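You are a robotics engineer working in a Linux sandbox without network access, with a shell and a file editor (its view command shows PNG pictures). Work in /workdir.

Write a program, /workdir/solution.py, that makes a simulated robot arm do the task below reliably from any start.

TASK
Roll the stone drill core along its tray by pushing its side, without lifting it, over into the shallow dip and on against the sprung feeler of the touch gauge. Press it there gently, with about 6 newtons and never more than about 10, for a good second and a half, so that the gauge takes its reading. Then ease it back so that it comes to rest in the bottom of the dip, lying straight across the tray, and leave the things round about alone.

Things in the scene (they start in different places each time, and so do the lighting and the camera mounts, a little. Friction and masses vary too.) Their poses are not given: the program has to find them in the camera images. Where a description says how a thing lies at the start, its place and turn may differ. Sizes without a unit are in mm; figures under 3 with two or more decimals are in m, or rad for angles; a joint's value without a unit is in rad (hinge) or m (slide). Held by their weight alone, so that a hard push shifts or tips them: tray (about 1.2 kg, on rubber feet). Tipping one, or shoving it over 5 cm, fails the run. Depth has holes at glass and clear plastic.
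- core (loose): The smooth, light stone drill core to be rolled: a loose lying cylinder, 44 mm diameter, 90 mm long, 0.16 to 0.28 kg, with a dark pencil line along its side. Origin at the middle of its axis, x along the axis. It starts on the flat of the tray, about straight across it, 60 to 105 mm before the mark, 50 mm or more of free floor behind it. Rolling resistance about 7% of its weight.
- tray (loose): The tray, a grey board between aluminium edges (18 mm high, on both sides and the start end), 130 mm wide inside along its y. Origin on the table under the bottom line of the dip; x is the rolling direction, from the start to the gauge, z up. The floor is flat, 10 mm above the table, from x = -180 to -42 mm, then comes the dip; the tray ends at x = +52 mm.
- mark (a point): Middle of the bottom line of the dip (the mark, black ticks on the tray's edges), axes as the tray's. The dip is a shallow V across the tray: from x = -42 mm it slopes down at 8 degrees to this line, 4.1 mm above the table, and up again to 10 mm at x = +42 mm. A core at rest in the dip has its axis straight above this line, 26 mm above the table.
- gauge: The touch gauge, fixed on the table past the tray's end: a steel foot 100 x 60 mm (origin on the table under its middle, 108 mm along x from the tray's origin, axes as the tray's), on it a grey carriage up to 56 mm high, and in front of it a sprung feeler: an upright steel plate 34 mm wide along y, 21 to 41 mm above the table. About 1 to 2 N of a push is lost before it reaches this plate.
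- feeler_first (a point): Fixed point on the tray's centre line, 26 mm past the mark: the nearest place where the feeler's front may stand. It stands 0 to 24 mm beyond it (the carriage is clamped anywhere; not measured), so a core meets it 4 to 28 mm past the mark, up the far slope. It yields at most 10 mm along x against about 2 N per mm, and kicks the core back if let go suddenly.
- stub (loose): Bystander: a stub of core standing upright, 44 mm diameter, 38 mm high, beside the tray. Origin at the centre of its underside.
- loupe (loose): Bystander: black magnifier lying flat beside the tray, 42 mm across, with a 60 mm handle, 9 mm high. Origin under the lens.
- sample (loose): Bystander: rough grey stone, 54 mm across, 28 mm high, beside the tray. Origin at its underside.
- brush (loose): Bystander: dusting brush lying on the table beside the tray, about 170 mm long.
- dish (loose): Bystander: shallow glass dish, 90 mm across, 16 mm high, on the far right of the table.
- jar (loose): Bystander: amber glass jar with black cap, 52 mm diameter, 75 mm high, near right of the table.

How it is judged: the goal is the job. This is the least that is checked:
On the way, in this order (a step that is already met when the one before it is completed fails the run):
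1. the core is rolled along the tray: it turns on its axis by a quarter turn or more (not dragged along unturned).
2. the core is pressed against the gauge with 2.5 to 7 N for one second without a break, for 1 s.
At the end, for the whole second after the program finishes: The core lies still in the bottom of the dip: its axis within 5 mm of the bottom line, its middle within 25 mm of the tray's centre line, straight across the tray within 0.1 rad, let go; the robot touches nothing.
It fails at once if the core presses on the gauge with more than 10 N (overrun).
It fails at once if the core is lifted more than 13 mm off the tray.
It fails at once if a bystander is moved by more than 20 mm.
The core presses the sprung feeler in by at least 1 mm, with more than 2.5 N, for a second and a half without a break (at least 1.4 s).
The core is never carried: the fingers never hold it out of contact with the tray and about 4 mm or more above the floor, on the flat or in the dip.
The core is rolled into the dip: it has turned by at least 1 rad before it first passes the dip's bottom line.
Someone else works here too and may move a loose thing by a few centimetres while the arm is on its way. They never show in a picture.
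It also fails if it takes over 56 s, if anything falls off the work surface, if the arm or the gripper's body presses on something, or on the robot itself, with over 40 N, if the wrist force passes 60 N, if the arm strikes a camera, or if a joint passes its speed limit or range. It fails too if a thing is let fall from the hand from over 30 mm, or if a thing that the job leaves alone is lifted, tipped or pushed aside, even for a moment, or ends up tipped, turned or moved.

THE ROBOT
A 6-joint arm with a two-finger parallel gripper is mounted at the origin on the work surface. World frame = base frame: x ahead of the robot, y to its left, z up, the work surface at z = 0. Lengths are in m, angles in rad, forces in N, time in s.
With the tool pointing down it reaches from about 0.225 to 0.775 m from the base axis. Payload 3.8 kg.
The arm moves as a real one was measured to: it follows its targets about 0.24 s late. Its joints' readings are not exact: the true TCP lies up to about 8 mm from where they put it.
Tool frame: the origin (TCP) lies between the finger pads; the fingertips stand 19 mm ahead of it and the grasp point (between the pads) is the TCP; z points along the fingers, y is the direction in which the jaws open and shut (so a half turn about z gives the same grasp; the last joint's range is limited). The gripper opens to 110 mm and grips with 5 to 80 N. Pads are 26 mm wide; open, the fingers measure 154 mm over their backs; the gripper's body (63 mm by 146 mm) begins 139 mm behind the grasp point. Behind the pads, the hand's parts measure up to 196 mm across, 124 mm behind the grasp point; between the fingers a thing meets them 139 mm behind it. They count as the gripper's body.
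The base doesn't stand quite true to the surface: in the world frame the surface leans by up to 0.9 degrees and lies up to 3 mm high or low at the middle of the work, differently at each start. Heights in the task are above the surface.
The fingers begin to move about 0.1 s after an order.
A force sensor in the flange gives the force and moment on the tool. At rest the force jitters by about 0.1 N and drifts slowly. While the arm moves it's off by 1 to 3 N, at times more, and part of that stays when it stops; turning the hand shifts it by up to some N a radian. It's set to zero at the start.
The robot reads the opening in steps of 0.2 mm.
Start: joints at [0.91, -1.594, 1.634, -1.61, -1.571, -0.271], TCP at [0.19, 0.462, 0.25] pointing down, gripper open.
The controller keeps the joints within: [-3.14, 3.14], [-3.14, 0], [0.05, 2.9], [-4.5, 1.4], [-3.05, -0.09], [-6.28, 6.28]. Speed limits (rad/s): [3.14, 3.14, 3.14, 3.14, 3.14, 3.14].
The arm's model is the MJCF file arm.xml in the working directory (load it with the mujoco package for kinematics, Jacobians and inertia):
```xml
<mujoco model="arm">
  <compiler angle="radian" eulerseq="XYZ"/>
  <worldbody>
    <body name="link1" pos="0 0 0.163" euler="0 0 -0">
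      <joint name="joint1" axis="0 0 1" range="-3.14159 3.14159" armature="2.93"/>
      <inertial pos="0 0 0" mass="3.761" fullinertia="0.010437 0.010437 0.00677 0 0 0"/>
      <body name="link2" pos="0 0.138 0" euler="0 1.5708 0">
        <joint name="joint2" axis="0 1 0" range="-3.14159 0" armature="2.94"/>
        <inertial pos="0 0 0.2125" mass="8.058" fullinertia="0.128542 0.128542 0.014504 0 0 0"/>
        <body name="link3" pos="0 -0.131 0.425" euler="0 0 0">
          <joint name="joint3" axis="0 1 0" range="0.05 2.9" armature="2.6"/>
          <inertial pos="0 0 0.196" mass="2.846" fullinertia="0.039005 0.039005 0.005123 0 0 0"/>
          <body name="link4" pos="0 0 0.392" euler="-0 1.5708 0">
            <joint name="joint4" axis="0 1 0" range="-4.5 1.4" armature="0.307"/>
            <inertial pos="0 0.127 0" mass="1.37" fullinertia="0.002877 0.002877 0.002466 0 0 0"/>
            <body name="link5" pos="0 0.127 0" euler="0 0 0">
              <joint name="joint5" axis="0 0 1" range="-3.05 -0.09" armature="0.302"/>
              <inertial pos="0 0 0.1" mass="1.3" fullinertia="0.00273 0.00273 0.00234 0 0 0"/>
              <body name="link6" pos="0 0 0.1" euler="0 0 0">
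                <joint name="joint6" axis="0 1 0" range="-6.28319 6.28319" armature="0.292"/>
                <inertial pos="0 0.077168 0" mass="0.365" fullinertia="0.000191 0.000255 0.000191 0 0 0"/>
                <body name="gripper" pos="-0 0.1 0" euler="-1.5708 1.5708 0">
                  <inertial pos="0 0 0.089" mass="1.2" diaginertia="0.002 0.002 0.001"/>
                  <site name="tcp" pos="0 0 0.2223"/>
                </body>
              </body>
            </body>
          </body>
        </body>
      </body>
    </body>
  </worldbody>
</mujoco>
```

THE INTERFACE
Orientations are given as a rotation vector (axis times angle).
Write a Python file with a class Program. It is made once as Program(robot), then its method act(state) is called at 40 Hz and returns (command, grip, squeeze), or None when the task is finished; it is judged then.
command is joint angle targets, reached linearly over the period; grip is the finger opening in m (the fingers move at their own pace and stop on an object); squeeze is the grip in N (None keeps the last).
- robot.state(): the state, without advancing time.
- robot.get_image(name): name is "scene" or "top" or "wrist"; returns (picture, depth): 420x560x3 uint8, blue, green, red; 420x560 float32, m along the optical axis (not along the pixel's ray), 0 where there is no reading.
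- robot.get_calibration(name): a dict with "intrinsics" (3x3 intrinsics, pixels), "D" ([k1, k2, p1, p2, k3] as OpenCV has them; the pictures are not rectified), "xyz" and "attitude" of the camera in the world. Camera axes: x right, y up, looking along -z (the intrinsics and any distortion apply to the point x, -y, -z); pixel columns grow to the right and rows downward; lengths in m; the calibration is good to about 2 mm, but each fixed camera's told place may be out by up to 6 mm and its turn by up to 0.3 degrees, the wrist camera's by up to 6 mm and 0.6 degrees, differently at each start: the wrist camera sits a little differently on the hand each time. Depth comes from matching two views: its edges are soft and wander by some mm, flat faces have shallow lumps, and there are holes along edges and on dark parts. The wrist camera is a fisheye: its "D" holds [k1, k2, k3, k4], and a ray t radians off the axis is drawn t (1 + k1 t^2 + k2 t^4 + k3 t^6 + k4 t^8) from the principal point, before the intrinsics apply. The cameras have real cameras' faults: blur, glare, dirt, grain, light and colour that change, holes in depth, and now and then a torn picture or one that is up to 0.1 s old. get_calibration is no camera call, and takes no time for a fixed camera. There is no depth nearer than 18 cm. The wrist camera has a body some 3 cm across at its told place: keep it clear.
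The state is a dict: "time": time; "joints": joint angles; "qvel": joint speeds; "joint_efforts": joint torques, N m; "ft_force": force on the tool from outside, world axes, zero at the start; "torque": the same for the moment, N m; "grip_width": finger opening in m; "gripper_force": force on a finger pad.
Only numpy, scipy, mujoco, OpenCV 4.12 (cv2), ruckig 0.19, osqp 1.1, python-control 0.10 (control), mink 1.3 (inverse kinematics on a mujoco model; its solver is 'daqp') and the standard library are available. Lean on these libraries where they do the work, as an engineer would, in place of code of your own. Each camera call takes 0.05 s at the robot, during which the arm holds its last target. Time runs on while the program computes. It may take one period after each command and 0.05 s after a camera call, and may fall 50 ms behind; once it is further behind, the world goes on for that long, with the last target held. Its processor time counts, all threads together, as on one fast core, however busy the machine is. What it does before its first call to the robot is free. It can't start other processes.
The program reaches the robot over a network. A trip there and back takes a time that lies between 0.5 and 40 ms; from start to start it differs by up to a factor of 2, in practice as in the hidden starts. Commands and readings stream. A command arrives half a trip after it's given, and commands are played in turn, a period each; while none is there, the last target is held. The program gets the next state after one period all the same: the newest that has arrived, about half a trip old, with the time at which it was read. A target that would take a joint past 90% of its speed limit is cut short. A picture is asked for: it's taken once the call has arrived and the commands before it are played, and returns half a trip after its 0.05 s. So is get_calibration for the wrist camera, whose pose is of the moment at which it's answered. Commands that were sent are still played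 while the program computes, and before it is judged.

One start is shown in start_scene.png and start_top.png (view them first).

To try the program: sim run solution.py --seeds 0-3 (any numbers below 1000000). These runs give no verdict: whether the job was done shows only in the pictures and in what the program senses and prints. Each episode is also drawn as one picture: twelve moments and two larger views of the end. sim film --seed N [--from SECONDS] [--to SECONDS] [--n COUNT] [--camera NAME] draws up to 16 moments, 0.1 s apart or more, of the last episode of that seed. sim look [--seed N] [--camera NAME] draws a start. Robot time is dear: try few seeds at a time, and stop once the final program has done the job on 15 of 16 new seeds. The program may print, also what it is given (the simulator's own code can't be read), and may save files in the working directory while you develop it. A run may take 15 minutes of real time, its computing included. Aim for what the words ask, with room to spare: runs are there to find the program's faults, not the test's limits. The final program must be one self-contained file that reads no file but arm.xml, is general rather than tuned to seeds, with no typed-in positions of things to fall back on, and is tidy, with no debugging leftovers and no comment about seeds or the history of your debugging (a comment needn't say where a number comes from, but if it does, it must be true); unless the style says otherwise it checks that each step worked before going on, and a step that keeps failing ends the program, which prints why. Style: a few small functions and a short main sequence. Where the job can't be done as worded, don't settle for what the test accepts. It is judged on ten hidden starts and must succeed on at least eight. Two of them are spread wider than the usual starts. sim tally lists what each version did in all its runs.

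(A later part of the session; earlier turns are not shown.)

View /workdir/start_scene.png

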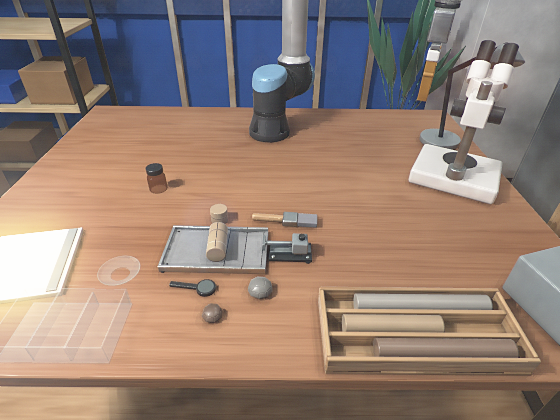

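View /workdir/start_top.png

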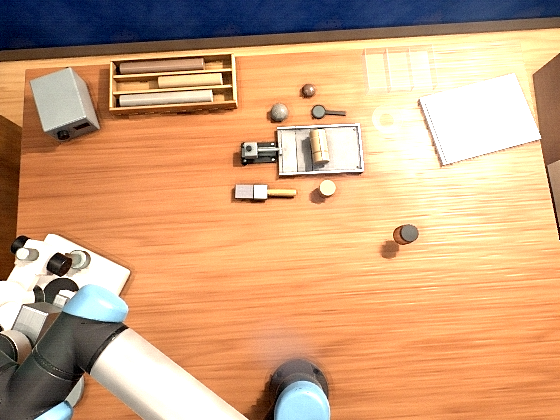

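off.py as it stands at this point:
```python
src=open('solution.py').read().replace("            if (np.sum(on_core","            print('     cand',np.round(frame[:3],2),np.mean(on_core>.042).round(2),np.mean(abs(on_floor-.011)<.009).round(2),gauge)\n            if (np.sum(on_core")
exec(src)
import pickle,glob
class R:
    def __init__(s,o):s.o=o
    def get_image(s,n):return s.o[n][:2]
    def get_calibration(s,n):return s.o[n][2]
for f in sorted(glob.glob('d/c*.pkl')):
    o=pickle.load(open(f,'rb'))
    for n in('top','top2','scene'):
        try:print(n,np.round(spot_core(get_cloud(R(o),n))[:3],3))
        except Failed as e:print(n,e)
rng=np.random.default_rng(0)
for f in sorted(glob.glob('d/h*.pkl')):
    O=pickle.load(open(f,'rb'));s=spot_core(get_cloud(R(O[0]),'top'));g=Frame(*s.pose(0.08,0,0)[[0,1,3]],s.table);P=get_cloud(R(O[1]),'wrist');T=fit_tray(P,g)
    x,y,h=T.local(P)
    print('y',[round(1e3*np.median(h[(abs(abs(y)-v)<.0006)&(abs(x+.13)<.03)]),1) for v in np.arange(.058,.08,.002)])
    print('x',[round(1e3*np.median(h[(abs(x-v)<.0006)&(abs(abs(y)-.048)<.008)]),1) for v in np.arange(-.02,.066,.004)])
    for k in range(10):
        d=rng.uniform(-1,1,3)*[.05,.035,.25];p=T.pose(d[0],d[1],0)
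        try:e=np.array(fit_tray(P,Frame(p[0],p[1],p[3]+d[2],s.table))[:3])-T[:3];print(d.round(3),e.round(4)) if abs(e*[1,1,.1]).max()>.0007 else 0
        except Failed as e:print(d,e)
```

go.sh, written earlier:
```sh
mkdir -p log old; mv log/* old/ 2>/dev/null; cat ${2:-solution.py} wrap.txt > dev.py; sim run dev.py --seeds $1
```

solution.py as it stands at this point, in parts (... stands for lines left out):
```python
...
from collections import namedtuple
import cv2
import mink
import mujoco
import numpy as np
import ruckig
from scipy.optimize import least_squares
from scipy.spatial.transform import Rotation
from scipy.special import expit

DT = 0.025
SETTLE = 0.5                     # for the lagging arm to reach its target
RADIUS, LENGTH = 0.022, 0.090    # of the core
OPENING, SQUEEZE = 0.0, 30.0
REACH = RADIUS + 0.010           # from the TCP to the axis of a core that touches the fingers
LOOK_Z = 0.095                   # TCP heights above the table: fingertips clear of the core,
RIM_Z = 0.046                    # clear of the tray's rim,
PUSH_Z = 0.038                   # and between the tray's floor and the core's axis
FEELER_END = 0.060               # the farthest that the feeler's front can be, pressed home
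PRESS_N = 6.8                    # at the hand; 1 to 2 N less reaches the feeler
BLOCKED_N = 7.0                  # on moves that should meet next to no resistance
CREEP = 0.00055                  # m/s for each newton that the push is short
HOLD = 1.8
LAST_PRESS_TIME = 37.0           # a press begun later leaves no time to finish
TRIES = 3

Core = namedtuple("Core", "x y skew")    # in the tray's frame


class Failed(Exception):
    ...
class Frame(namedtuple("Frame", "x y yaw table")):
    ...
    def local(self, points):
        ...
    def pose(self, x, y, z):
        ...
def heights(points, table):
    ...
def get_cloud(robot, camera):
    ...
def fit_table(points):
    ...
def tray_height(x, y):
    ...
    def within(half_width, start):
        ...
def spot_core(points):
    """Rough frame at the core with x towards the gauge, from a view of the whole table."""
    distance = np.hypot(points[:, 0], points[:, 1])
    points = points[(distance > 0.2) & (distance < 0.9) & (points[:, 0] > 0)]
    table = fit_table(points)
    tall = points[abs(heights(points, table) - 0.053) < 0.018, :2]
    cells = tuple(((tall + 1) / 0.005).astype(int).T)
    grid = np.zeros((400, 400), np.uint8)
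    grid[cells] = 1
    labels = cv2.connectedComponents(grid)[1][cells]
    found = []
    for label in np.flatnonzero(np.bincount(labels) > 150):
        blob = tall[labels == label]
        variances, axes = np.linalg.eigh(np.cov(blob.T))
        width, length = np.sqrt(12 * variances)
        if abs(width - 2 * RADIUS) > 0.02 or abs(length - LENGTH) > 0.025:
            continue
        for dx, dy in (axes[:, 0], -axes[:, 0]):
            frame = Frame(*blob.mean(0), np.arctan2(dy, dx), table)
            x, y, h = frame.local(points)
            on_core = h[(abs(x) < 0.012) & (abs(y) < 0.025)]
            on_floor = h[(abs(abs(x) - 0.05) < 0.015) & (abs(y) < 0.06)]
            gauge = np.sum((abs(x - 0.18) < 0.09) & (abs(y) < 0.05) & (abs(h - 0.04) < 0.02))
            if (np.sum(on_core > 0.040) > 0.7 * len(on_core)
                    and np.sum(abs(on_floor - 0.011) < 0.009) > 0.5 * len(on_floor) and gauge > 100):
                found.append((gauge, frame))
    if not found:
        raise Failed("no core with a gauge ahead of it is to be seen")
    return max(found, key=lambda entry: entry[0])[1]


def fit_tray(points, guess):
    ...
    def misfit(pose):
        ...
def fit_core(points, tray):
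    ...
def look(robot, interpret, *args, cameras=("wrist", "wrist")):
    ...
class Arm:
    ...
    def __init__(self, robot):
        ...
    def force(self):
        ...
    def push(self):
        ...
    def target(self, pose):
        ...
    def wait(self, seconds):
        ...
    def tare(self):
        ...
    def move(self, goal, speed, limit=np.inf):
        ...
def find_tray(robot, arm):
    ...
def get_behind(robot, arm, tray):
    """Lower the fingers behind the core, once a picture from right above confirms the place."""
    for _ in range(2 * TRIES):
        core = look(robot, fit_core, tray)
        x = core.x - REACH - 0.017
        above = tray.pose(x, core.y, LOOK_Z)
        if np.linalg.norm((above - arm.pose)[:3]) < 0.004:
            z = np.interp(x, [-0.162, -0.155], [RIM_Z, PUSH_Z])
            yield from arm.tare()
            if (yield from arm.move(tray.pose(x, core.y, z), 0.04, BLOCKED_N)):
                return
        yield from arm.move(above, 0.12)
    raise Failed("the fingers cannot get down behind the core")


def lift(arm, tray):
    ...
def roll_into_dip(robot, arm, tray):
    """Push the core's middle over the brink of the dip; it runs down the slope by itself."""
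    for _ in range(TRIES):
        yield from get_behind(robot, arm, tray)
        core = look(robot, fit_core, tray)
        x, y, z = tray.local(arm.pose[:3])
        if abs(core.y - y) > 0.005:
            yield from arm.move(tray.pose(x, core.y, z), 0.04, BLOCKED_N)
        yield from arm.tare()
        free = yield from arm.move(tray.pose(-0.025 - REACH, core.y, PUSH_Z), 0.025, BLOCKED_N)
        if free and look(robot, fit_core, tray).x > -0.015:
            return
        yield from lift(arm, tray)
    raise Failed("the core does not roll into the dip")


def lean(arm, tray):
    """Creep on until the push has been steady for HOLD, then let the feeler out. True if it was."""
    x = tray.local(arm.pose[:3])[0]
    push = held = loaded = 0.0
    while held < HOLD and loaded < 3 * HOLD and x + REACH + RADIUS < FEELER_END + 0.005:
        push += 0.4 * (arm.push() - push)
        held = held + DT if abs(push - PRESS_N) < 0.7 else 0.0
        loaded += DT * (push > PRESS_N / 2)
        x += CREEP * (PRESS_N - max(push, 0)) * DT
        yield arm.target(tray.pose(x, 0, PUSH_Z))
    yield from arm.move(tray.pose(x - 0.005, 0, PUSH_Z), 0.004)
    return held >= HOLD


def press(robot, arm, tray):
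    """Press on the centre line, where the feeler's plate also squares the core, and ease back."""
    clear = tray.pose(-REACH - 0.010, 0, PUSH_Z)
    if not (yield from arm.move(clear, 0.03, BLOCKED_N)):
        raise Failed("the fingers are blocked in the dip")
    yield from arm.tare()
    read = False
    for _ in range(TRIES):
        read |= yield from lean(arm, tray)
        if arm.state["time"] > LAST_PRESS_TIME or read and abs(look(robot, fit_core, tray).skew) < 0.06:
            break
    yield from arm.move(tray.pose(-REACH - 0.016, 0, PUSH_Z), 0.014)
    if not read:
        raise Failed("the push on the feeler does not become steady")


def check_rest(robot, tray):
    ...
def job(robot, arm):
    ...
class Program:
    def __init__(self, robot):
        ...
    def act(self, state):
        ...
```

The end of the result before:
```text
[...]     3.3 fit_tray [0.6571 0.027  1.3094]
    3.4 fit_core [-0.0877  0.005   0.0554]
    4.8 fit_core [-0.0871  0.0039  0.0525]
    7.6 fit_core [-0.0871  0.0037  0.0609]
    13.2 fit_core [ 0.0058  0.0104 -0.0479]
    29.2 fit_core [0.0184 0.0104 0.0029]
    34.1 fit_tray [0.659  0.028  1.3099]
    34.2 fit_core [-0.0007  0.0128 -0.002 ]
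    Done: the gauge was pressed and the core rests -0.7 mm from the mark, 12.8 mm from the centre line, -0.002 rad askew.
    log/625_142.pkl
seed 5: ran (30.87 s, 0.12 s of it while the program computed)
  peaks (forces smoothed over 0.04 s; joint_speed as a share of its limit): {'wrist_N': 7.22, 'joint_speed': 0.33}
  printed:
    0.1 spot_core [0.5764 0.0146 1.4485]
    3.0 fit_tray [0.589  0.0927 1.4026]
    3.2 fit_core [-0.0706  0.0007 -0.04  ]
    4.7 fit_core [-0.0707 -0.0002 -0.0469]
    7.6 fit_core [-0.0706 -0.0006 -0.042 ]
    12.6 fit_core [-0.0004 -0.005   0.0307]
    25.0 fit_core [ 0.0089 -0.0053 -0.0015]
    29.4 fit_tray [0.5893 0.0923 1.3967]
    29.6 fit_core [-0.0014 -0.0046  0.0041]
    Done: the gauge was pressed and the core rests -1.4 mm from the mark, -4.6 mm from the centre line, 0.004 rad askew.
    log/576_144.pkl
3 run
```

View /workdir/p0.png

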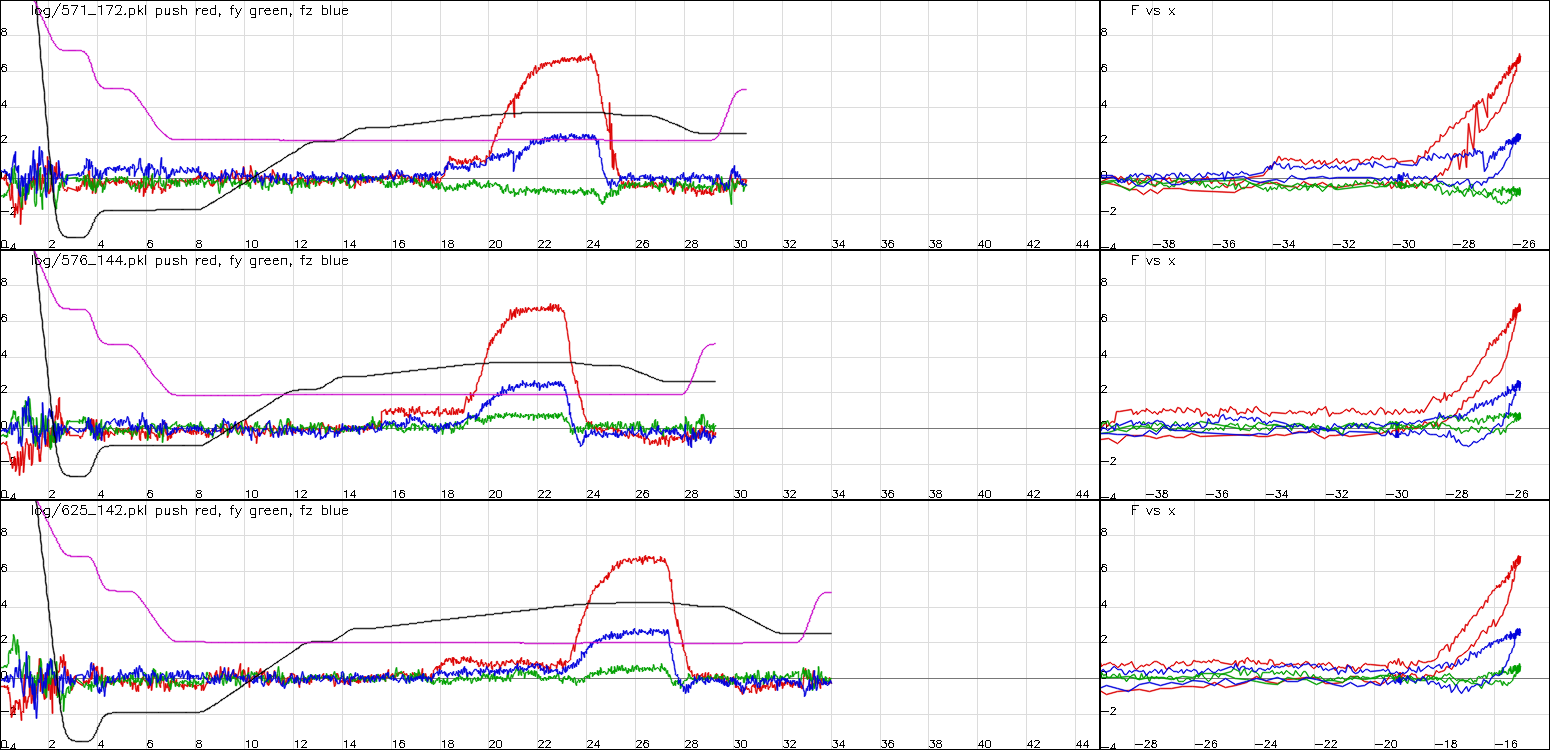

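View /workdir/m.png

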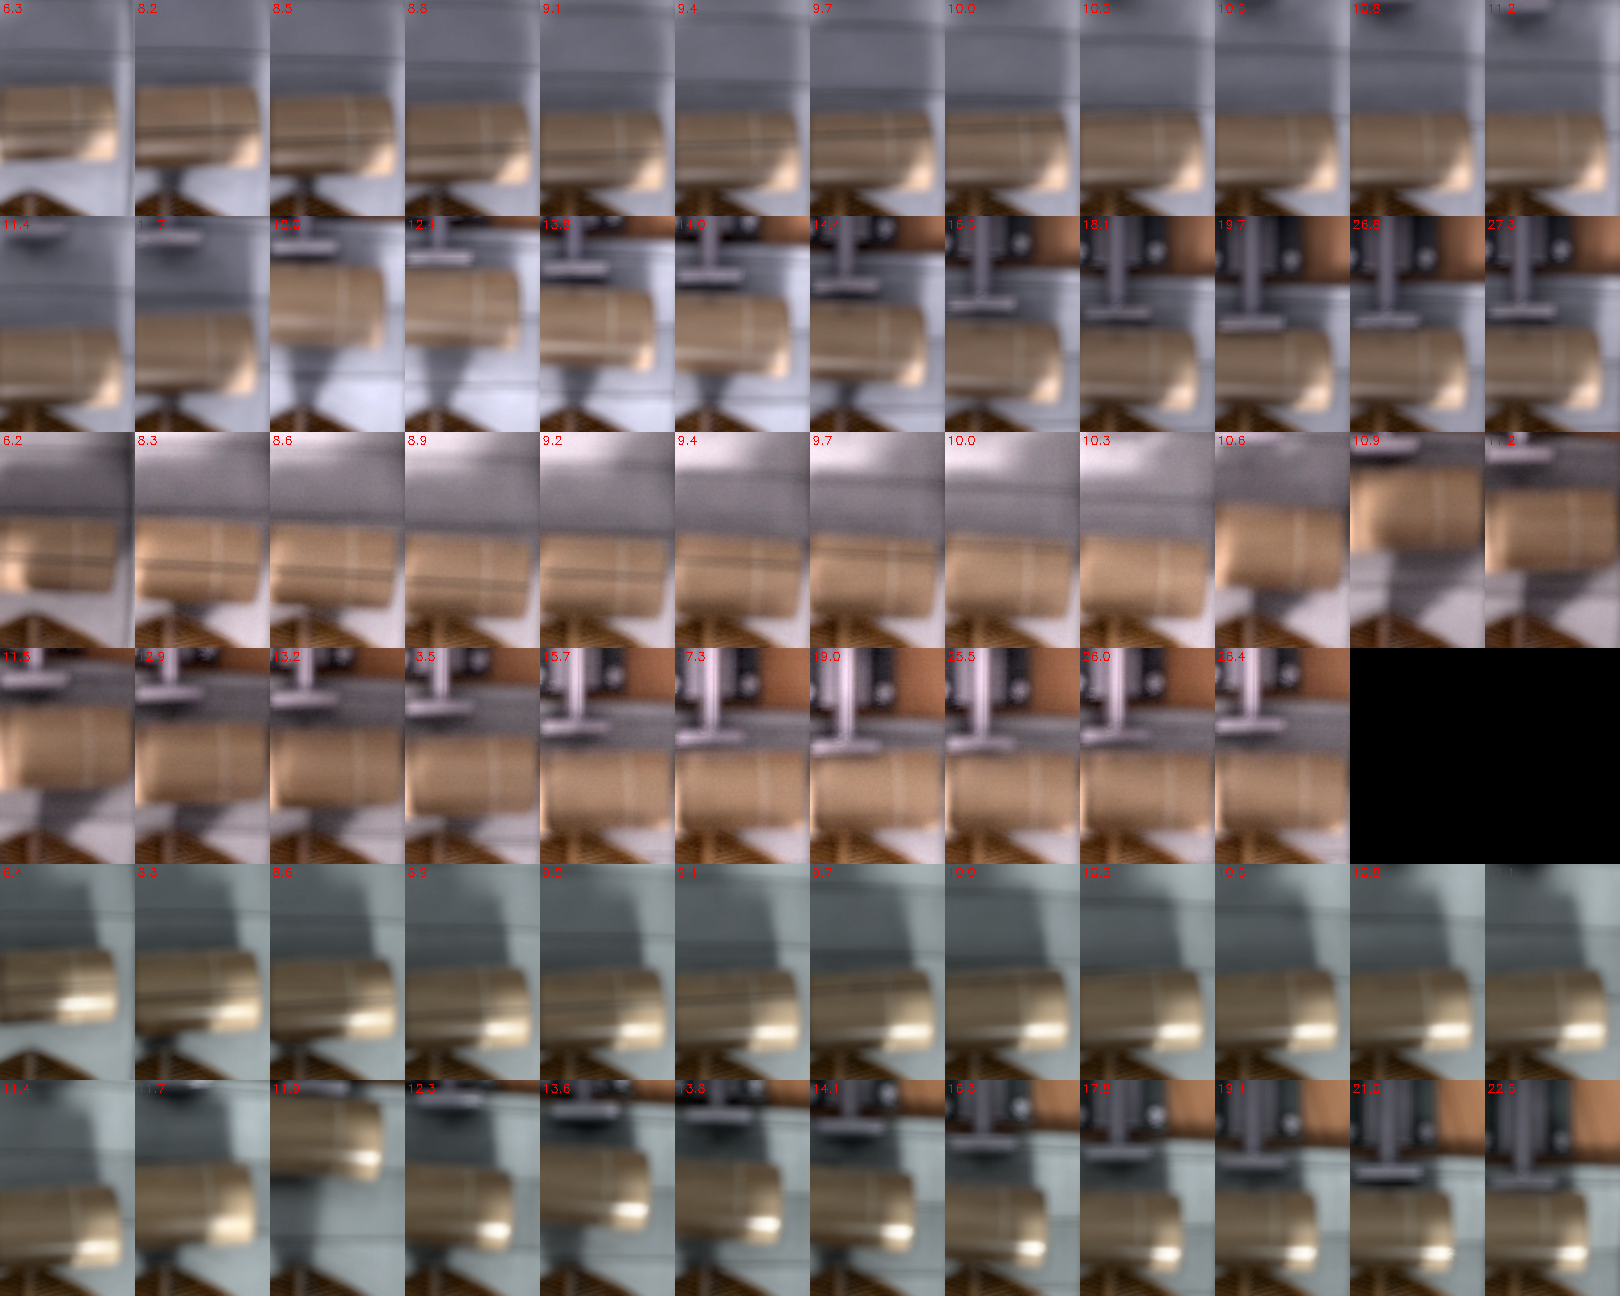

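```bash
cd /workdir; python - <<'E'
s=open('solution.py').read()
def rep(a,b):
    global s
    assert s.count(a)==1,a
    s=s.replace(a,b)
rep("RADIUS + 0.010  ","RADIUS + 0.013  ")
rep("core.x - REACH - 0.017","core.x - REACH - 0.015")
rep("on_core > 0.040) > 0.7","on_core > 0.035) > 0.75")
rep("push = held = loaded = 0.0","push = peak = held = loaded = 0.0")
rep("        held = held + DT if","        peak = max(peak, arm.push())\n        held = held + DT if")
rep("    yield from arm.move(tray.pose(x - 0.005","    print(f\"The push was steady for {held:.1f} s and peaked at {peak:.1f} N.\")\n    yield from arm.move(tray.pose(x - 0.005")
rep('''        if arm.state["time"] > LAST_PRESS_TIME or read and abs(look(robot, fit_core, tray).skew) < 0.06:
''','''        late = arm.state["time"] > LAST_PRESS_TIME
        if late or (read and abs(look(robot, fit_core, tray).skew) < 0.06):
''')
open('solution.py','w').write(s)
E
python off.py | grep -E '^(scene|top)' | grep -v top2; sim run solution.py --seeds 100-107
```

```text
top [0.572 0.022 1.726]
scene [0.578 0.025 1.663]
top [0.47  0.019 1.83 ]
scene [0.477 0.022 1.715]
top [0.57  0.015 1.894]
scene no core with a gauge ahead of it is to be seen
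top [0.51  0.031 1.228]
scene [0.51  0.034 1.228]
top [0.576 0.015 1.448]
scene no core with a gauge ahead of it is to be seen
top [ 0.625 -0.062  1.423]
scene no core with a gauge ahead of it is to be seen
seed 100: ran (45.68 s, 0.1 s of it while the program computed)
  peaks (forces smoothed over 0.04 s; joint_speed as a share of its limit): {'wrist_N': 7.25, 'joint_speed': 0.31}
  printed:
    The push was steady for 1.8 s and peaked at 7.0 N.
    Done: the gauge was pressed and the core rests -0.6 mm from the mark, 7.4 mm from the centre line, -0.005 rad askew.
seed 101: ran (32.52 s, 0.12 s of it while the program computed)
  peaks (forces smoothed over 0.04 s; joint_speed as a share of its limit): {'wrist_N': 6.79, 'joint_speed': 0.35}
  printed:
    The push was steady for 1.8 s and peaked at 6.9 N.
    Done: the gauge was pressed and the core rests -0.5 mm from the mark, 14.6 mm from the centre line, -0.005 rad askew.
seed 102: ran (34.42 s, 0.11 s of it while the program computed)
  peaks (forces smoothed over 0.04 s; joint_speed as a share of its limit): {'wrist_N': 6.93, 'joint_speed': 0.34}
  printed:
    The push was steady for 1.8 s and peaked at 7.0 N.
    Done: the gauge was pressed and the core rests -1.0 mm from the mark, 16.2 mm from the centre line, -0.003 rad askew.
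seed 103: ran (38.92 s, 0.11 s of it while the program computed)
  peaks (forces smoothed over 0.04 s; joint_speed as a share of its limit): {'wrist_N': 7.44, 'joint_speed': 0.38}
  printed:
    The push was steady for 1.8 s and peaked at 7.0 N.
    Done: the gauge was pressed and the core rests -0.7 mm from the mark, 0.8 mm from the centre line, -0.002 rad askew.
seed 104: ran (32.52 s, 0.1 s of it while the program computed)
  peaks (forces smoothed over 0.04 s; joint_speed as a share of its limit): {'wrist_N': 7.07, 'joint_speed': 0.31}
  printed:
    The push was steady for 1.8 s and peaked at 6.9 N.
    Done: the gauge was pressed and the core rests -0.8 mm from the mark, 6.5 mm from the centre line, 0.001 rad askew.
seed 105: ran (33.0 s, 0.06 s of it while the program computed)
  peaks (forces smoothed over 0.04 s; joint_speed as a share of its limit): {'wrist_N': 7.24, 'joint_speed': 0.36}
  printed:
    The push was steady for 1.8 s and peaked at 7.0 N.
    Done: the gauge was pressed and the core rests -0.7 mm from the mark, 8.7 mm from the centre line, 0.004 rad askew.
seed 106: ran (39.3 s, 0.05 s of it while the program computed)
  peaks (forces smoothed over 0.04 s; joint_speed as a share of its limit): {'wrist_N': 7.31, 'joint_speed': 0.32}
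  printed:
    The push was steady for 1.8 s and peaked at 6.8 N.
    Done: the gauge was pressed and the core rests -1.1 mm from the mark, -6.4 mm from the centre line, 0.000 rad askew.
seed 107: ran (33.12 s, 0.11 s of it while the program computed)
  peaks (forces smoothed over 0.04 s; joint_speed as a share of its limit): {'wrist_N': 7.47, 'joint_speed': 0.34}
  printed:
    The push was steady for 1.8 s and peaked at 6.9 N.
    Done: the gauge was pressed and the core rests -1.4 mm from the mark, 0.7 mm from the centre line, -0.006 rad askew.
seed 100 drawn, picture: /workdir/pics/film_26_100.png
seed 101 drawn, picture: /workdir/pics/film_26_101.png
seed 102 drawn, picture: /workdir/pics/film_26_102.png
seed 103 drawn, picture: /workdir/pics/film_26_103.png
seed 104 drawn, picture: /workdir/pics/film_26_104.png
seed 105 drawn, picture: /workdir/pics/film_26_105.png
seed 106 drawn, picture: /workdir/pics/film_26_106.png
seed 107 drawn, picture: /workdir/pics/film_26_107.png
8 run
```

View /workdir/pics/film_26_100.png

```bash
cd /workdir; sh go.sh 100 | grep -v drawn; python pl.py; python off.py | grep -B1 '^scene'
```

View /workdir/p0.png

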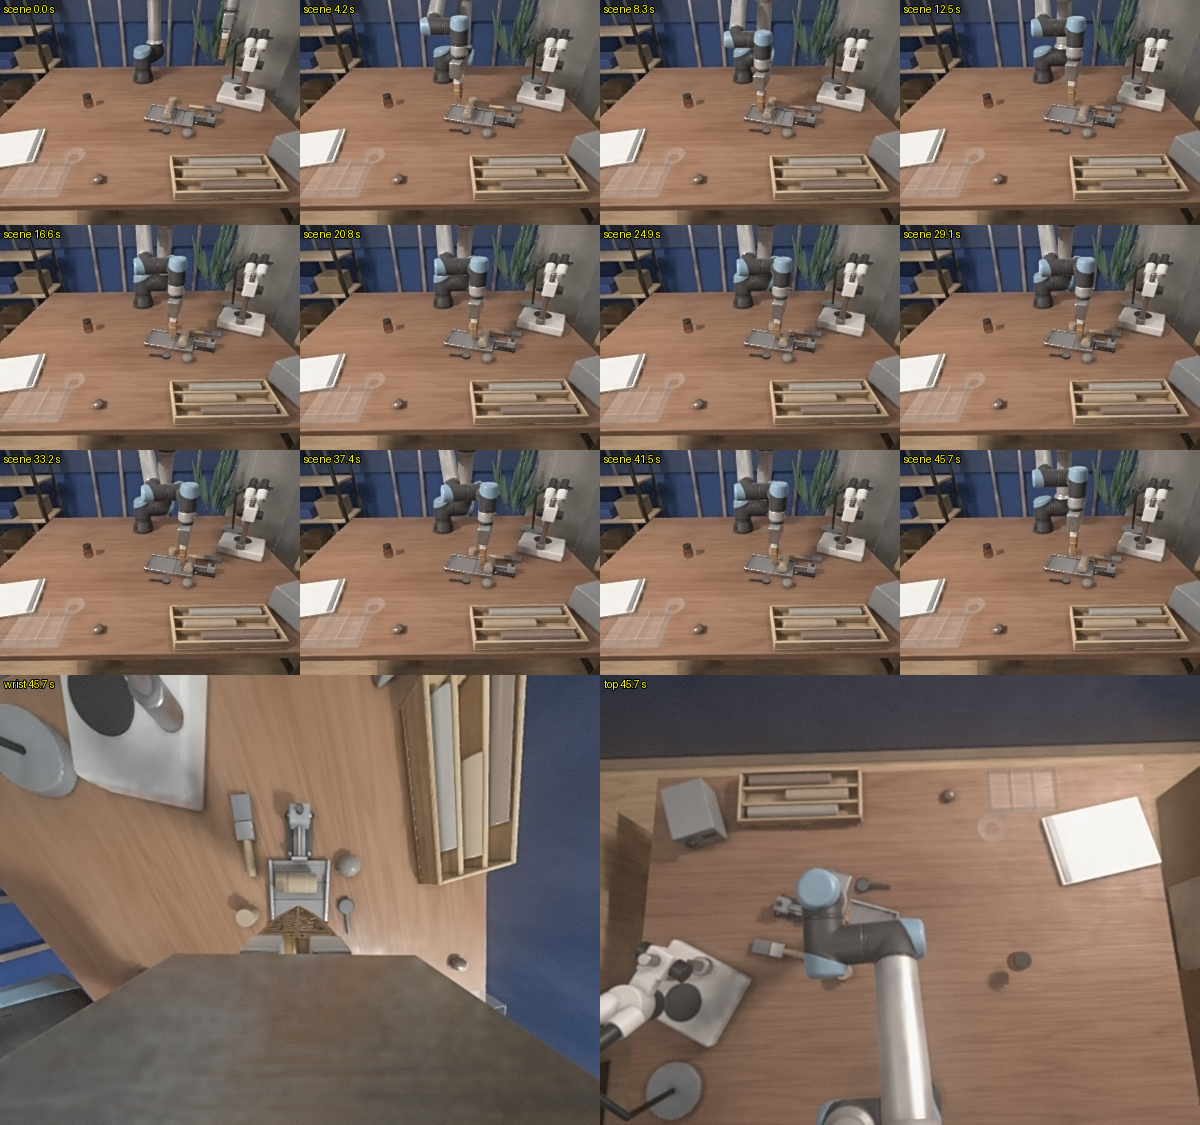

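```text
seed 100: ran (45.68 s, 0.05 s of it while the program computed)
  peaks (forces smoothed over 0.04 s; joint_speed as a share of its limit): {'wrist_N': 7.21, 'joint_speed': 0.31}
  printed:
    0.1 spot_core [0.4617 0.1319 1.3318]
    2.6 fit_tray [0.4867 0.2146 1.2725]
    2.7 fit_core [-0.0787  0.0043  0.0329]
    4.1 fit_core [-0.0782  0.005   0.0373]
    6.9 fit_core [-0.0783  0.0045  0.0322]
    10.8 fit_core [-0.0191  0.0073  0.0022]
    12.7 fit_core [0.0023 0.0078 0.0036]
    13.8 fit_core [-0.      0.008   0.0043]
    16.6 fit_core [-0.0001  0.0076  0.0077]
    18.4 fit_core [0.     0.007  0.0047]
    The push was steady for 1.8 s and peaked at 6.9 N.
    44.3 fit_tray [0.4869 0.2152 1.2685]
    44.4 fit_core [-0.0007  0.0075 -0.0046]
    Done: the gauge was pressed and the core rests -0.7 mm from the mark, 7.5 mm from the centre line, -0.005 rad askew.
    log/461_133.pkl
1 run
     cand [0.58 0.02 1.66] 0.75 0.72 371
scene [0.578 0.025 1.663]
--
     cand [0.48 0.02 1.72] 0.99 0.98 319
scene [0.477 0.022 1.715]
--
     cand [0.59 0.01 1.89] 0.59 0.65 411
scene no core with a gauge ahead of it is to be seen
--
     cand [0.51 0.03 1.23] 0.99 0.98 393
scene [0.51  0.034 1.228]
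--
     cand [0.59 0.01 1.33] 0.66 0.68 422
scene no core with a gauge ahead of it is to be seen
--
     cand [ 0.64 -0.06  1.37] 0.7 0.71 512
scene no core with a gauge ahead of it is to be seen
```

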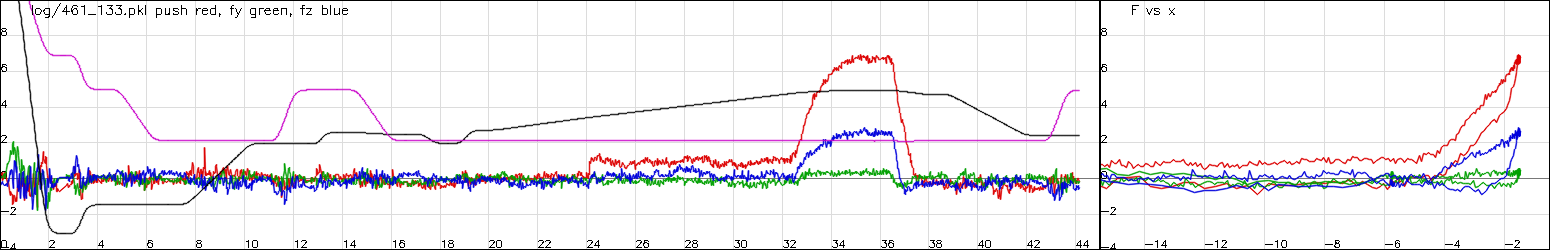

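```bash
cd /workdir; python - <<'E'
s=open('solution.py').read()
def rep(a,b):
    global s
    assert s.count(a)==1,a
    s=s.replace(a,b)
rep("(distance < 0.9) & (points[:, 0] > 0)]","(distance < 0.9) & (points[:, 0] > 0) & (points[:, 2] > -0.04)]")
rep("on_core > 0.035) > 0.75","on_core > 0.040) > 0.75")
rep("> 0.5 * len(on_floor)","> 0.6 * len(on_floor)")
rep("        if free and look(robot, fit_core, tray).x > -0.015:","        yield from arm.wait(SETTLE)\n        if free and look(robot, fit_core, tray).x > -0.015:")
rep("LAST_PRESS_TIME = 37.0 ","LAST_PRESS_TIME = 39.0 ")
rep("            if (yield from arm.move(tray.pose(x, core.y, z), 0.04, BLOCKED_N)):\n                return","            if (yield from arm.move(tray.pose(x, core.y, z), 0.04, BLOCKED_N)):\n                return")
rep("        if abs(core.y - y) > 0.005:\n","        if abs(core.y - y) > 0.005:    # someone has moved it meanwhile\n")
open('solution.py','w').write(s)
E
python off.py | grep -E '^(scene|top)' | grep -v top2; sim run solution.py --seeds 200-207 | grep -v drawn
```

```text
top [0.572 0.022 1.726]
scene [0.578 0.025 1.663]
top [0.47  0.019 1.83 ]
scene [0.477 0.022 1.715]
top [0.57  0.015 1.894]
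scene [0.587 0.005 1.894]
top [0.51  0.031 1.228]
scene [0.51  0.034 1.228]
top [0.576 0.015 1.448]
scene [0.589 0.015 1.333]
top [ 0.625 -0.062  1.423]
scene [ 0.64  -0.059  1.37 ]
seed 200: ran (33.45 s, 0.13 s of it while the program computed)
  peaks (forces smoothed over 0.04 s; joint_speed as a share of its limit): {'wrist_N': 7.46, 'joint_speed': 0.3}
  printed:
    The push was steady for 1.8 s and peaked at 7.0 N.
    Done: the gauge was pressed and the core rests -0.7 mm from the mark, -7.3 mm from the centre line, 0.002 rad askew.
seed 201: ran (35.88 s, 0.12 s of it while the program computed)
  peaks (forces smoothed over 0.04 s; joint_speed as a share of its limit): {'wrist_N': 7.37, 'joint_speed': 0.37}
  printed:
    The push was steady for 1.8 s and peaked at 7.0 N.
    Done: the gauge was pressed and the core rests -1.2 mm from the mark, 2.2 mm from the centre line, -0.008 rad askew.
seed 202: ran (34.53 s, 0.11 s of it while the program computed)
  peaks (forces smoothed over 0.04 s; joint_speed as a share of its limit): {'wrist_N': 7.21, 'joint_speed': 0.37}
  printed:
    The push was steady for 1.8 s and peaked at 6.9 N.
    Done: the gauge was pressed and the core rests -1.1 mm from the mark, -4.4 mm from the centre line, -0.006 rad askew.
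seed 203: ran (31.42 s, 0.13 s of it while the program computed)
  peaks (forces smoothed over 0.04 s; joint_speed as a share of its limit): {'wrist_N': 7.22, 'joint_speed': 0.34}
  printed:
    The push was steady for 1.8 s and peaked at 7.0 N.
    Done: the gauge was pressed and the core rests -1.2 mm from the mark, 5.9 mm from the centre line, -0.006 rad askew.
seed 204: ran (31.17 s, 0.11 s of it while the program computed)
  peaks (forces smoothed over 0.04 s; joint_speed as a share of its limit): {'wrist_N': 7.21, 'joint_speed': 0.32}
  printed:
    The push was steady for 1.8 s and peaked at 7.0 N.
    Done: the gauge was pressed and the core rests -1.1 mm from the mark, 3.3 mm from the centre line, -0.005 rad askew.
seed 205: ran (30.82 s, 0.11 s of it while the program computed)
  peaks (forces smoothed over 0.04 s; joint_speed as a share of its limit): {'wrist_N': 7.01, 'joint_speed': 0.36}
  printed:
    The push was steady for 1.8 s and peaked at 7.0 N.
    Done: the gauge was pressed and the core rests -1.0 mm from the mark, 0.9 mm from the centre line, 0.003 rad askew.
seed 206: ran (37.9 s, 0.05 s of it while the program computed)
  peaks (forces smoothed over 0.04 s; joint_speed as a share of its limit): {'wrist_N': 7.47, 'joint_speed': 0.35}
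  printed:
    The push was steady for 1.8 s and peaked at 7.0 N.
    Done: the gauge was pressed and the core rests -0.7 mm from the mark, 8.4 mm from the centre line, -0.007 rad askew.
seed 207: ran (35.88 s, 0.11 s of it while the program computed)
  peaks (forces smoothed over 0.04 s; joint_speed as a share of its limit): {'wrist_N': 7.06, 'joint_speed': 0.36}
  printed:
    The push was steady for 1.8 s and peaked at 6.9 N.
    Done: the gauge was pressed and the core rests -1.4 mm from the mark, 8.0 mm from the centre line, -0.005 rad askew.
8 run
```

```bash
cd /workdir; sim run solution.py --seeds 208-215 | grep -v drawn; sim tally; python -c "
import cv2,glob,numpy as np
T=[]
for s in range(200,216):
    i=cv2.imread(glob.glob(f'pics/film_*_{s}.png')[0]);a=np.vstack([i[70:190,60:240],i[520:640,960:1140]])
    T.append(np.hstack([cv2.resize(a,(225,300)),cv2.resize(i[770:960,235:365],(205,300))]))
cv2.imwrite('m.png',np.vstack([np.hstack(T[k:k+4]) for k in range(0,16,4)]))"; sed -n '1,40p;215,330p' solution.py
```

View /workdir/m.png

```text
seed 208: ran (28.2 s, 0.12 s of it while the program computed)
  peaks (forces smoothed over 0.04 s; joint_speed as a share of its limit): {'wrist_N': 7.26, 'joint_speed': 0.38}
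  printed:
    The push was steady for 1.8 s and peaked at 7.0 N.
    Done: the gauge was pressed and the core rests -1.2 mm from the mark, 8.8 mm from the centre line, -0.000 rad askew.
seed 209: ran (29.94 s, 0.1 s of it while the program computed)
  peaks (forces smoothed over 0.04 s; joint_speed as a share of its limit): {'wrist_N': 7.31, 'joint_speed': 0.29}
  printed:
    The push was steady for 1.8 s and peaked at 7.0 N.
    Done: the gauge was pressed and the core rests -0.9 mm from the mark, -3.1 mm from the centre line, 0.003 rad askew.
seed 210: ran (39.33 s, 0.12 s of it while the program computed)
  peaks (forces smoothed over 0.04 s; joint_speed as a share of its limit): {'wrist_N': 7.23, 'joint_speed': 0.32}
  printed:
    The push was steady for 1.8 s and peaked at 7.0 N.
    Done: the gauge was pressed and the core rests -0.8 mm from the mark, -1.4 mm from the centre line, -0.001 rad askew.
seed 211: ran (30.51 s, 0.1 s of it while the program computed)
  peaks (forces smoothed over 0.04 s; joint_speed as a share of its limit): {'wrist_N': 7.49, 'joint_speed': 0.37}
  printed:
    The push was steady for 1.8 s and peaked at 7.0 N.
    Done: the gauge was pressed and the core rests -1.0 mm from the mark, 0.7 mm from the centre line, 0.001 rad askew.
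seed 212: ran (34.27 s, 0.06 s of it while the program computed)
  peaks (forces smoothed over 0.04 s; joint_speed as a share of its limit): {'wrist_N': 6.94, 'joint_speed': 0.36}
  printed:
    The push was steady for 1.8 s and peaked at 6.8 N.
    Done: the gauge was pressed and the core rests -0.1 mm from the mark, 2.5 mm from the centre line, 0.001 rad askew.
seed 213: ran (32.58 s, 0.1 s of it while the program computed)
  peaks (forces smoothed over 0.04 s; joint_speed as a share of its limit): {'wrist_N': 7.06, 'joint_speed': 0.33}
  printed:
    The push was steady for 1.8 s and peaked at 7.0 N.
    Done: the gauge was pressed and the core rests -1.1 mm from the mark, 1.6 mm from the centre line, 0.003 rad askew.
seed 214: ran (32.25 s, 0.05 s of it while the program computed)
  peaks (forces smoothed over 0.04 s; joint_speed as a share of its limit): {'wrist_N': 7.26, 'joint_speed': 0.4}
  printed:
    The push was steady for 1.8 s and peaked at 7.0 N.
    Done: the gauge was pressed and the core rests -0.9 mm from the mark, 7.2 mm from the centre line, 0.001 rad askew.
seed 215: ran (35.44 s, 0.06 s of it while the program computed)
  peaks (forces smoothed over 0.04 s; joint_speed as a share of its limit): {'wrist_N': 6.8, 'joint_speed': 0.4}
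  printed:
    The push was steady for 1.8 s and peaked at 7.1 N.
    Done: the gauge was pressed and the core rests -0.2 mm from the mark, 7.1 mm from the centre line, -0.005 rad askew.
8 run
version 1, cap.py: 6 runs, on seeds 0-5; peak wrist force 0 N, highest fall 0 mm, largest shift of a thing to be left alone 0 mm
version 2, cap2.py: 3 runs, on seeds 0-2; peak wrist force 1 N, highest fall 0 mm, largest shift of a thing to be left alone 0 mm
version 3, dev.py: 3 runs, on seeds 0-2; peak wrist force 7 N, highest fall 0 mm, largest shift of a thing to be left alone 0 mm
version 4, dev.py: 3 runs, on seeds 0-2; peak wrist force 7 N, highest fall 0 mm, largest shift of a thing to be left alone 0 mm
version 5, dev.py: 3 runs, on seeds 3-5; peak wrist force 7 N, highest fall 0 mm, largest shift of a thing to be left alone 0 mm
version 6, solution.py: 8 runs, on seeds 100-107; peak wrist force 8 N, highest fall 0 mm, largest shift of a thing to be left alone 0 mm
version 7, dev.py: 1 runs, on seeds 100; peak wrist force 7 N, highest fall 0 mm, largest shift of a thing to be left alone 0 mm
version 8, solution.py as it stands: 16 runs, on seeds 200-215; peak wrist force 8 N, highest fall 0 mm, largest shift of a thing to be left alone 0 mm
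"""Roll a drill core into the dip of its tray, press it on the gauge and ease it back.

The hand points down and pushes with the edge of its shut fingers, wrist camera ahead.
A hand pose is (x, y, z, heading of the push). Units: m, rad, N, s.
"""
from collections import namedtuple

import cv2
import mink
import mujoco
import numpy as np
import ruckig
from scipy.optimize import least_squares
from scipy.spatial.transform import Rotation
from scipy.special import expit

DT = 0.025
SETTLE = 0.5                     # for the lagging arm to reach its target
RADIUS, LENGTH = 0.022, 0.090    # of the core
OPENING, SQUEEZE = 0.0, 30.0
REACH = RADIUS + 0.013           # from the TCP to the axis of a core that touches the fingers
LOOK_Z = 0.095                   # TCP heights above the table: fingertips clear of the core,
RIM_Z = 0.046                    # clear of the tray's rim,
PUSH_Z = 0.038                   # and between the tray's floor and the core's axis
FEELER_END = 0.060               # the farthest that the feeler's front can be, pressed home
PRESS_N = 6.8                    # at the hand; 1 to 2 N less reaches the feeler
BLOCKED_N = 7.0                  # on moves that should meet next to no resistance
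CREEP = 0.00055                  # m/s for each newton that the push is short
HOLD = 1.8
LAST_PRESS_TIME = 39.0           # a press begun later leaves no time to finish
TRIES = 3

Core = namedtuple("Core", "x y skew")    # in the tray's frame


class Failed(Exception):
    """A step did not work."""


# ---------------------------------------------------------------- seeing
        self.zero = yield from self.wait(0.25)

    def move(self, goal, speed, limit=np.inf):
        """Go straight to goal and settle. Past the force limit: back up and return False."""
        plan = ruckig.InputParameter(4)
        plan.current_position, plan.target_position = list(self.pose), list(goal)
        plan.max_velocity = [speed] * 3 + [1.0]
        plan.max_acceleration = [3 * speed] * 3 + [2.0]
        plan.max_jerk = [20 * speed] * 3 + [10.0]
        plan.synchronization = ruckig.Synchronization.Phase
        path = ruckig.Trajectory(4)
        ruckig.Ruckig(4).calculate(plan, path)
        free = True
        for t in np.arange(DT, path.duration + DT, DT):
            free = np.linalg.norm(self.force()) < limit
            yield self.target(path.at_time(np.clip(t if free else t - SETTLE, 0, path.duration))[0])
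            if not free:
                break
        yield from self.wait(SETTLE)
        return free


# ---------------------------------------------------------------- the steps

def find_tray(robot, arm):
    """Spot the core from afar, go there and measure the tray from close by."""
    spot = look(robot, spot_core, cameras=("top", "scene"))
    yield from arm.move(spot.pose(-0.075, 0, LOOK_Z + 0.05), 0.3)
    return look(robot, fit_tray, Frame(*spot.pose(0.08, 0, 0)[[0, 1, 3]], spot.table))


def get_behind(robot, arm, tray):
    """Lower the fingers behind the core, once a picture from right above confirms the place."""
    for _ in range(2 * TRIES):
        core = look(robot, fit_core, tray)
        x = core.x - REACH - 0.015
        above = tray.pose(x, core.y, LOOK_Z)
        if np.linalg.norm((above - arm.pose)[:3]) < 0.004:
            z = np.interp(x, [-0.162, -0.155], [RIM_Z, PUSH_Z])
            yield from arm.tare()
            if (yield from arm.move(tray.pose(x, core.y, z), 0.04, BLOCKED_N)):
                return
        yield from arm.move(above, 0.12)
    raise Failed("the fingers cannot get down behind the core")


def lift(arm, tray):
    x, y, _ = tray.local(arm.pose[:3])
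    yield from arm.move(tray.pose(x, y, LOOK_Z), 0.08)


def roll_into_dip(robot, arm, tray):
    """Push the core's middle over the brink of the dip; it runs down the slope by itself."""
    for _ in range(TRIES):
        yield from get_behind(robot, arm, tray)
        core = look(robot, fit_core, tray)
        x, y, z = tray.local(arm.pose[:3])
        if abs(core.y - y) > 0.005:    # someone has moved it meanwhile
            yield from arm.move(tray.pose(x, core.y, z), 0.04, BLOCKED_N)
        yield from arm.tare()
        free = yield from arm.move(tray.pose(-0.025 - REACH, core.y, PUSH_Z), 0.025, BLOCKED_N)
        yield from arm.wait(SETTLE)
        if free and look(robot, fit_core, tray).x > -0.015:
            return
        yield from lift(arm, tray)
    raise Failed("the core does not roll into the dip")


def lean(arm, tray):
    """Creep on until the push has been steady for HOLD, then let the feeler out. True if it was."""
    x = tray.local(arm.pose[:3])[0]
    push = peak = held = loaded = 0.0
    while held < HOLD and loaded < 3 * HOLD and x + REACH + RADIUS < FEELER_END + 0.005:
        push += 0.4 * (arm.push() - push)
        peak = max(peak, arm.push())
        held = held + DT if abs(push - PRESS_N) < 0.7 else 0.0
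        loaded += DT * (push > PRESS_N / 2)
        x += CREEP * (PRESS_N - max(push, 0)) * DT
        yield arm.target(tray.pose(x, 0, PUSH_Z))
    print(f"The push was steady for {held:.1f} s and peaked at {peak:.1f} N.")
    yield from arm.move(tray.pose(x - 0.005, 0, PUSH_Z), 0.004)
    return held >= HOLD


def press(robot, arm, tray):
    """Press on the centre line, where the feeler's plate also squares the core, and ease back."""
    clear = tray.pose(-REACH - 0.010, 0, PUSH_Z)
    if not (yield from arm.move(clear, 0.03, BLOCKED_N)):
        raise Failed("the fingers are blocked in the dip")
    yield from arm.tare()
    read = False
    for _ in range(TRIES):
        read |= yield from lean(arm, tray)
        late = arm.state["time"] > LAST_PRESS_TIME
        if late or (read and abs(look(robot, fit_core, tray).skew) < 0.06):
            break
    yield from arm.move(tray.pose(-REACH - 0.016, 0, PUSH_Z), 0.014)
    if not read:
        raise Failed("the push on the feeler does not become steady")


def check_rest(robot, tray):
    core = look(robot, fit_core, look(robot, fit_tray, tray))
    place = (f"{core.x * 1000:.1f} mm from the mark, {core.y * 1000:.1f} mm from the centre line, "
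             f"{core.skew:.3f} rad askew")
    if abs(core.x) > 0.005 or abs(core.y) > 0.025 or abs(core.skew) > 0.1:
        raise Failed(f"the core has come to rest {place}")
    print(f"Done: the gauge was pressed and the core rests {place}.")


def job(robot, arm):
    tray = yield from find_tray(robot, arm)
    yield from roll_into_dip(robot, arm, tray)
    yield from press(robot, arm, tray)
    yield from lift(arm, tray)
    check_rest(robot, tray)
```

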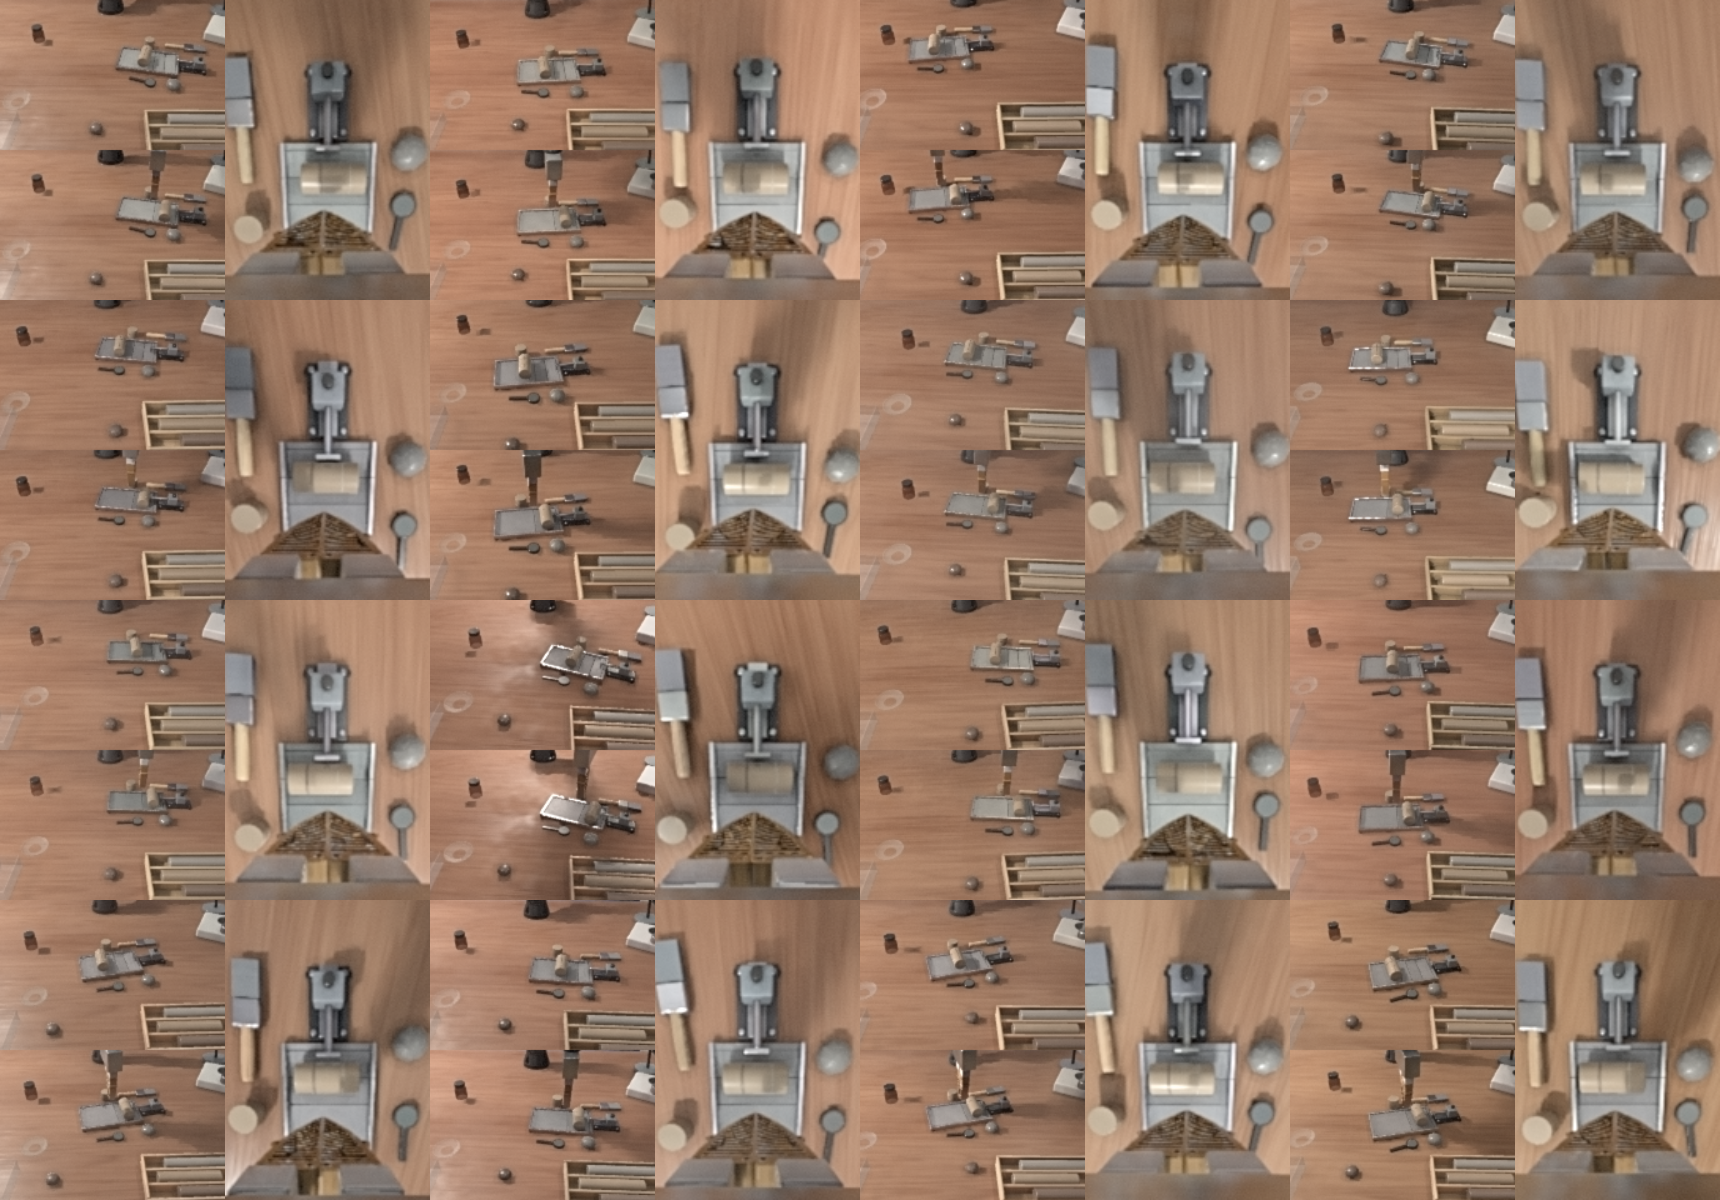

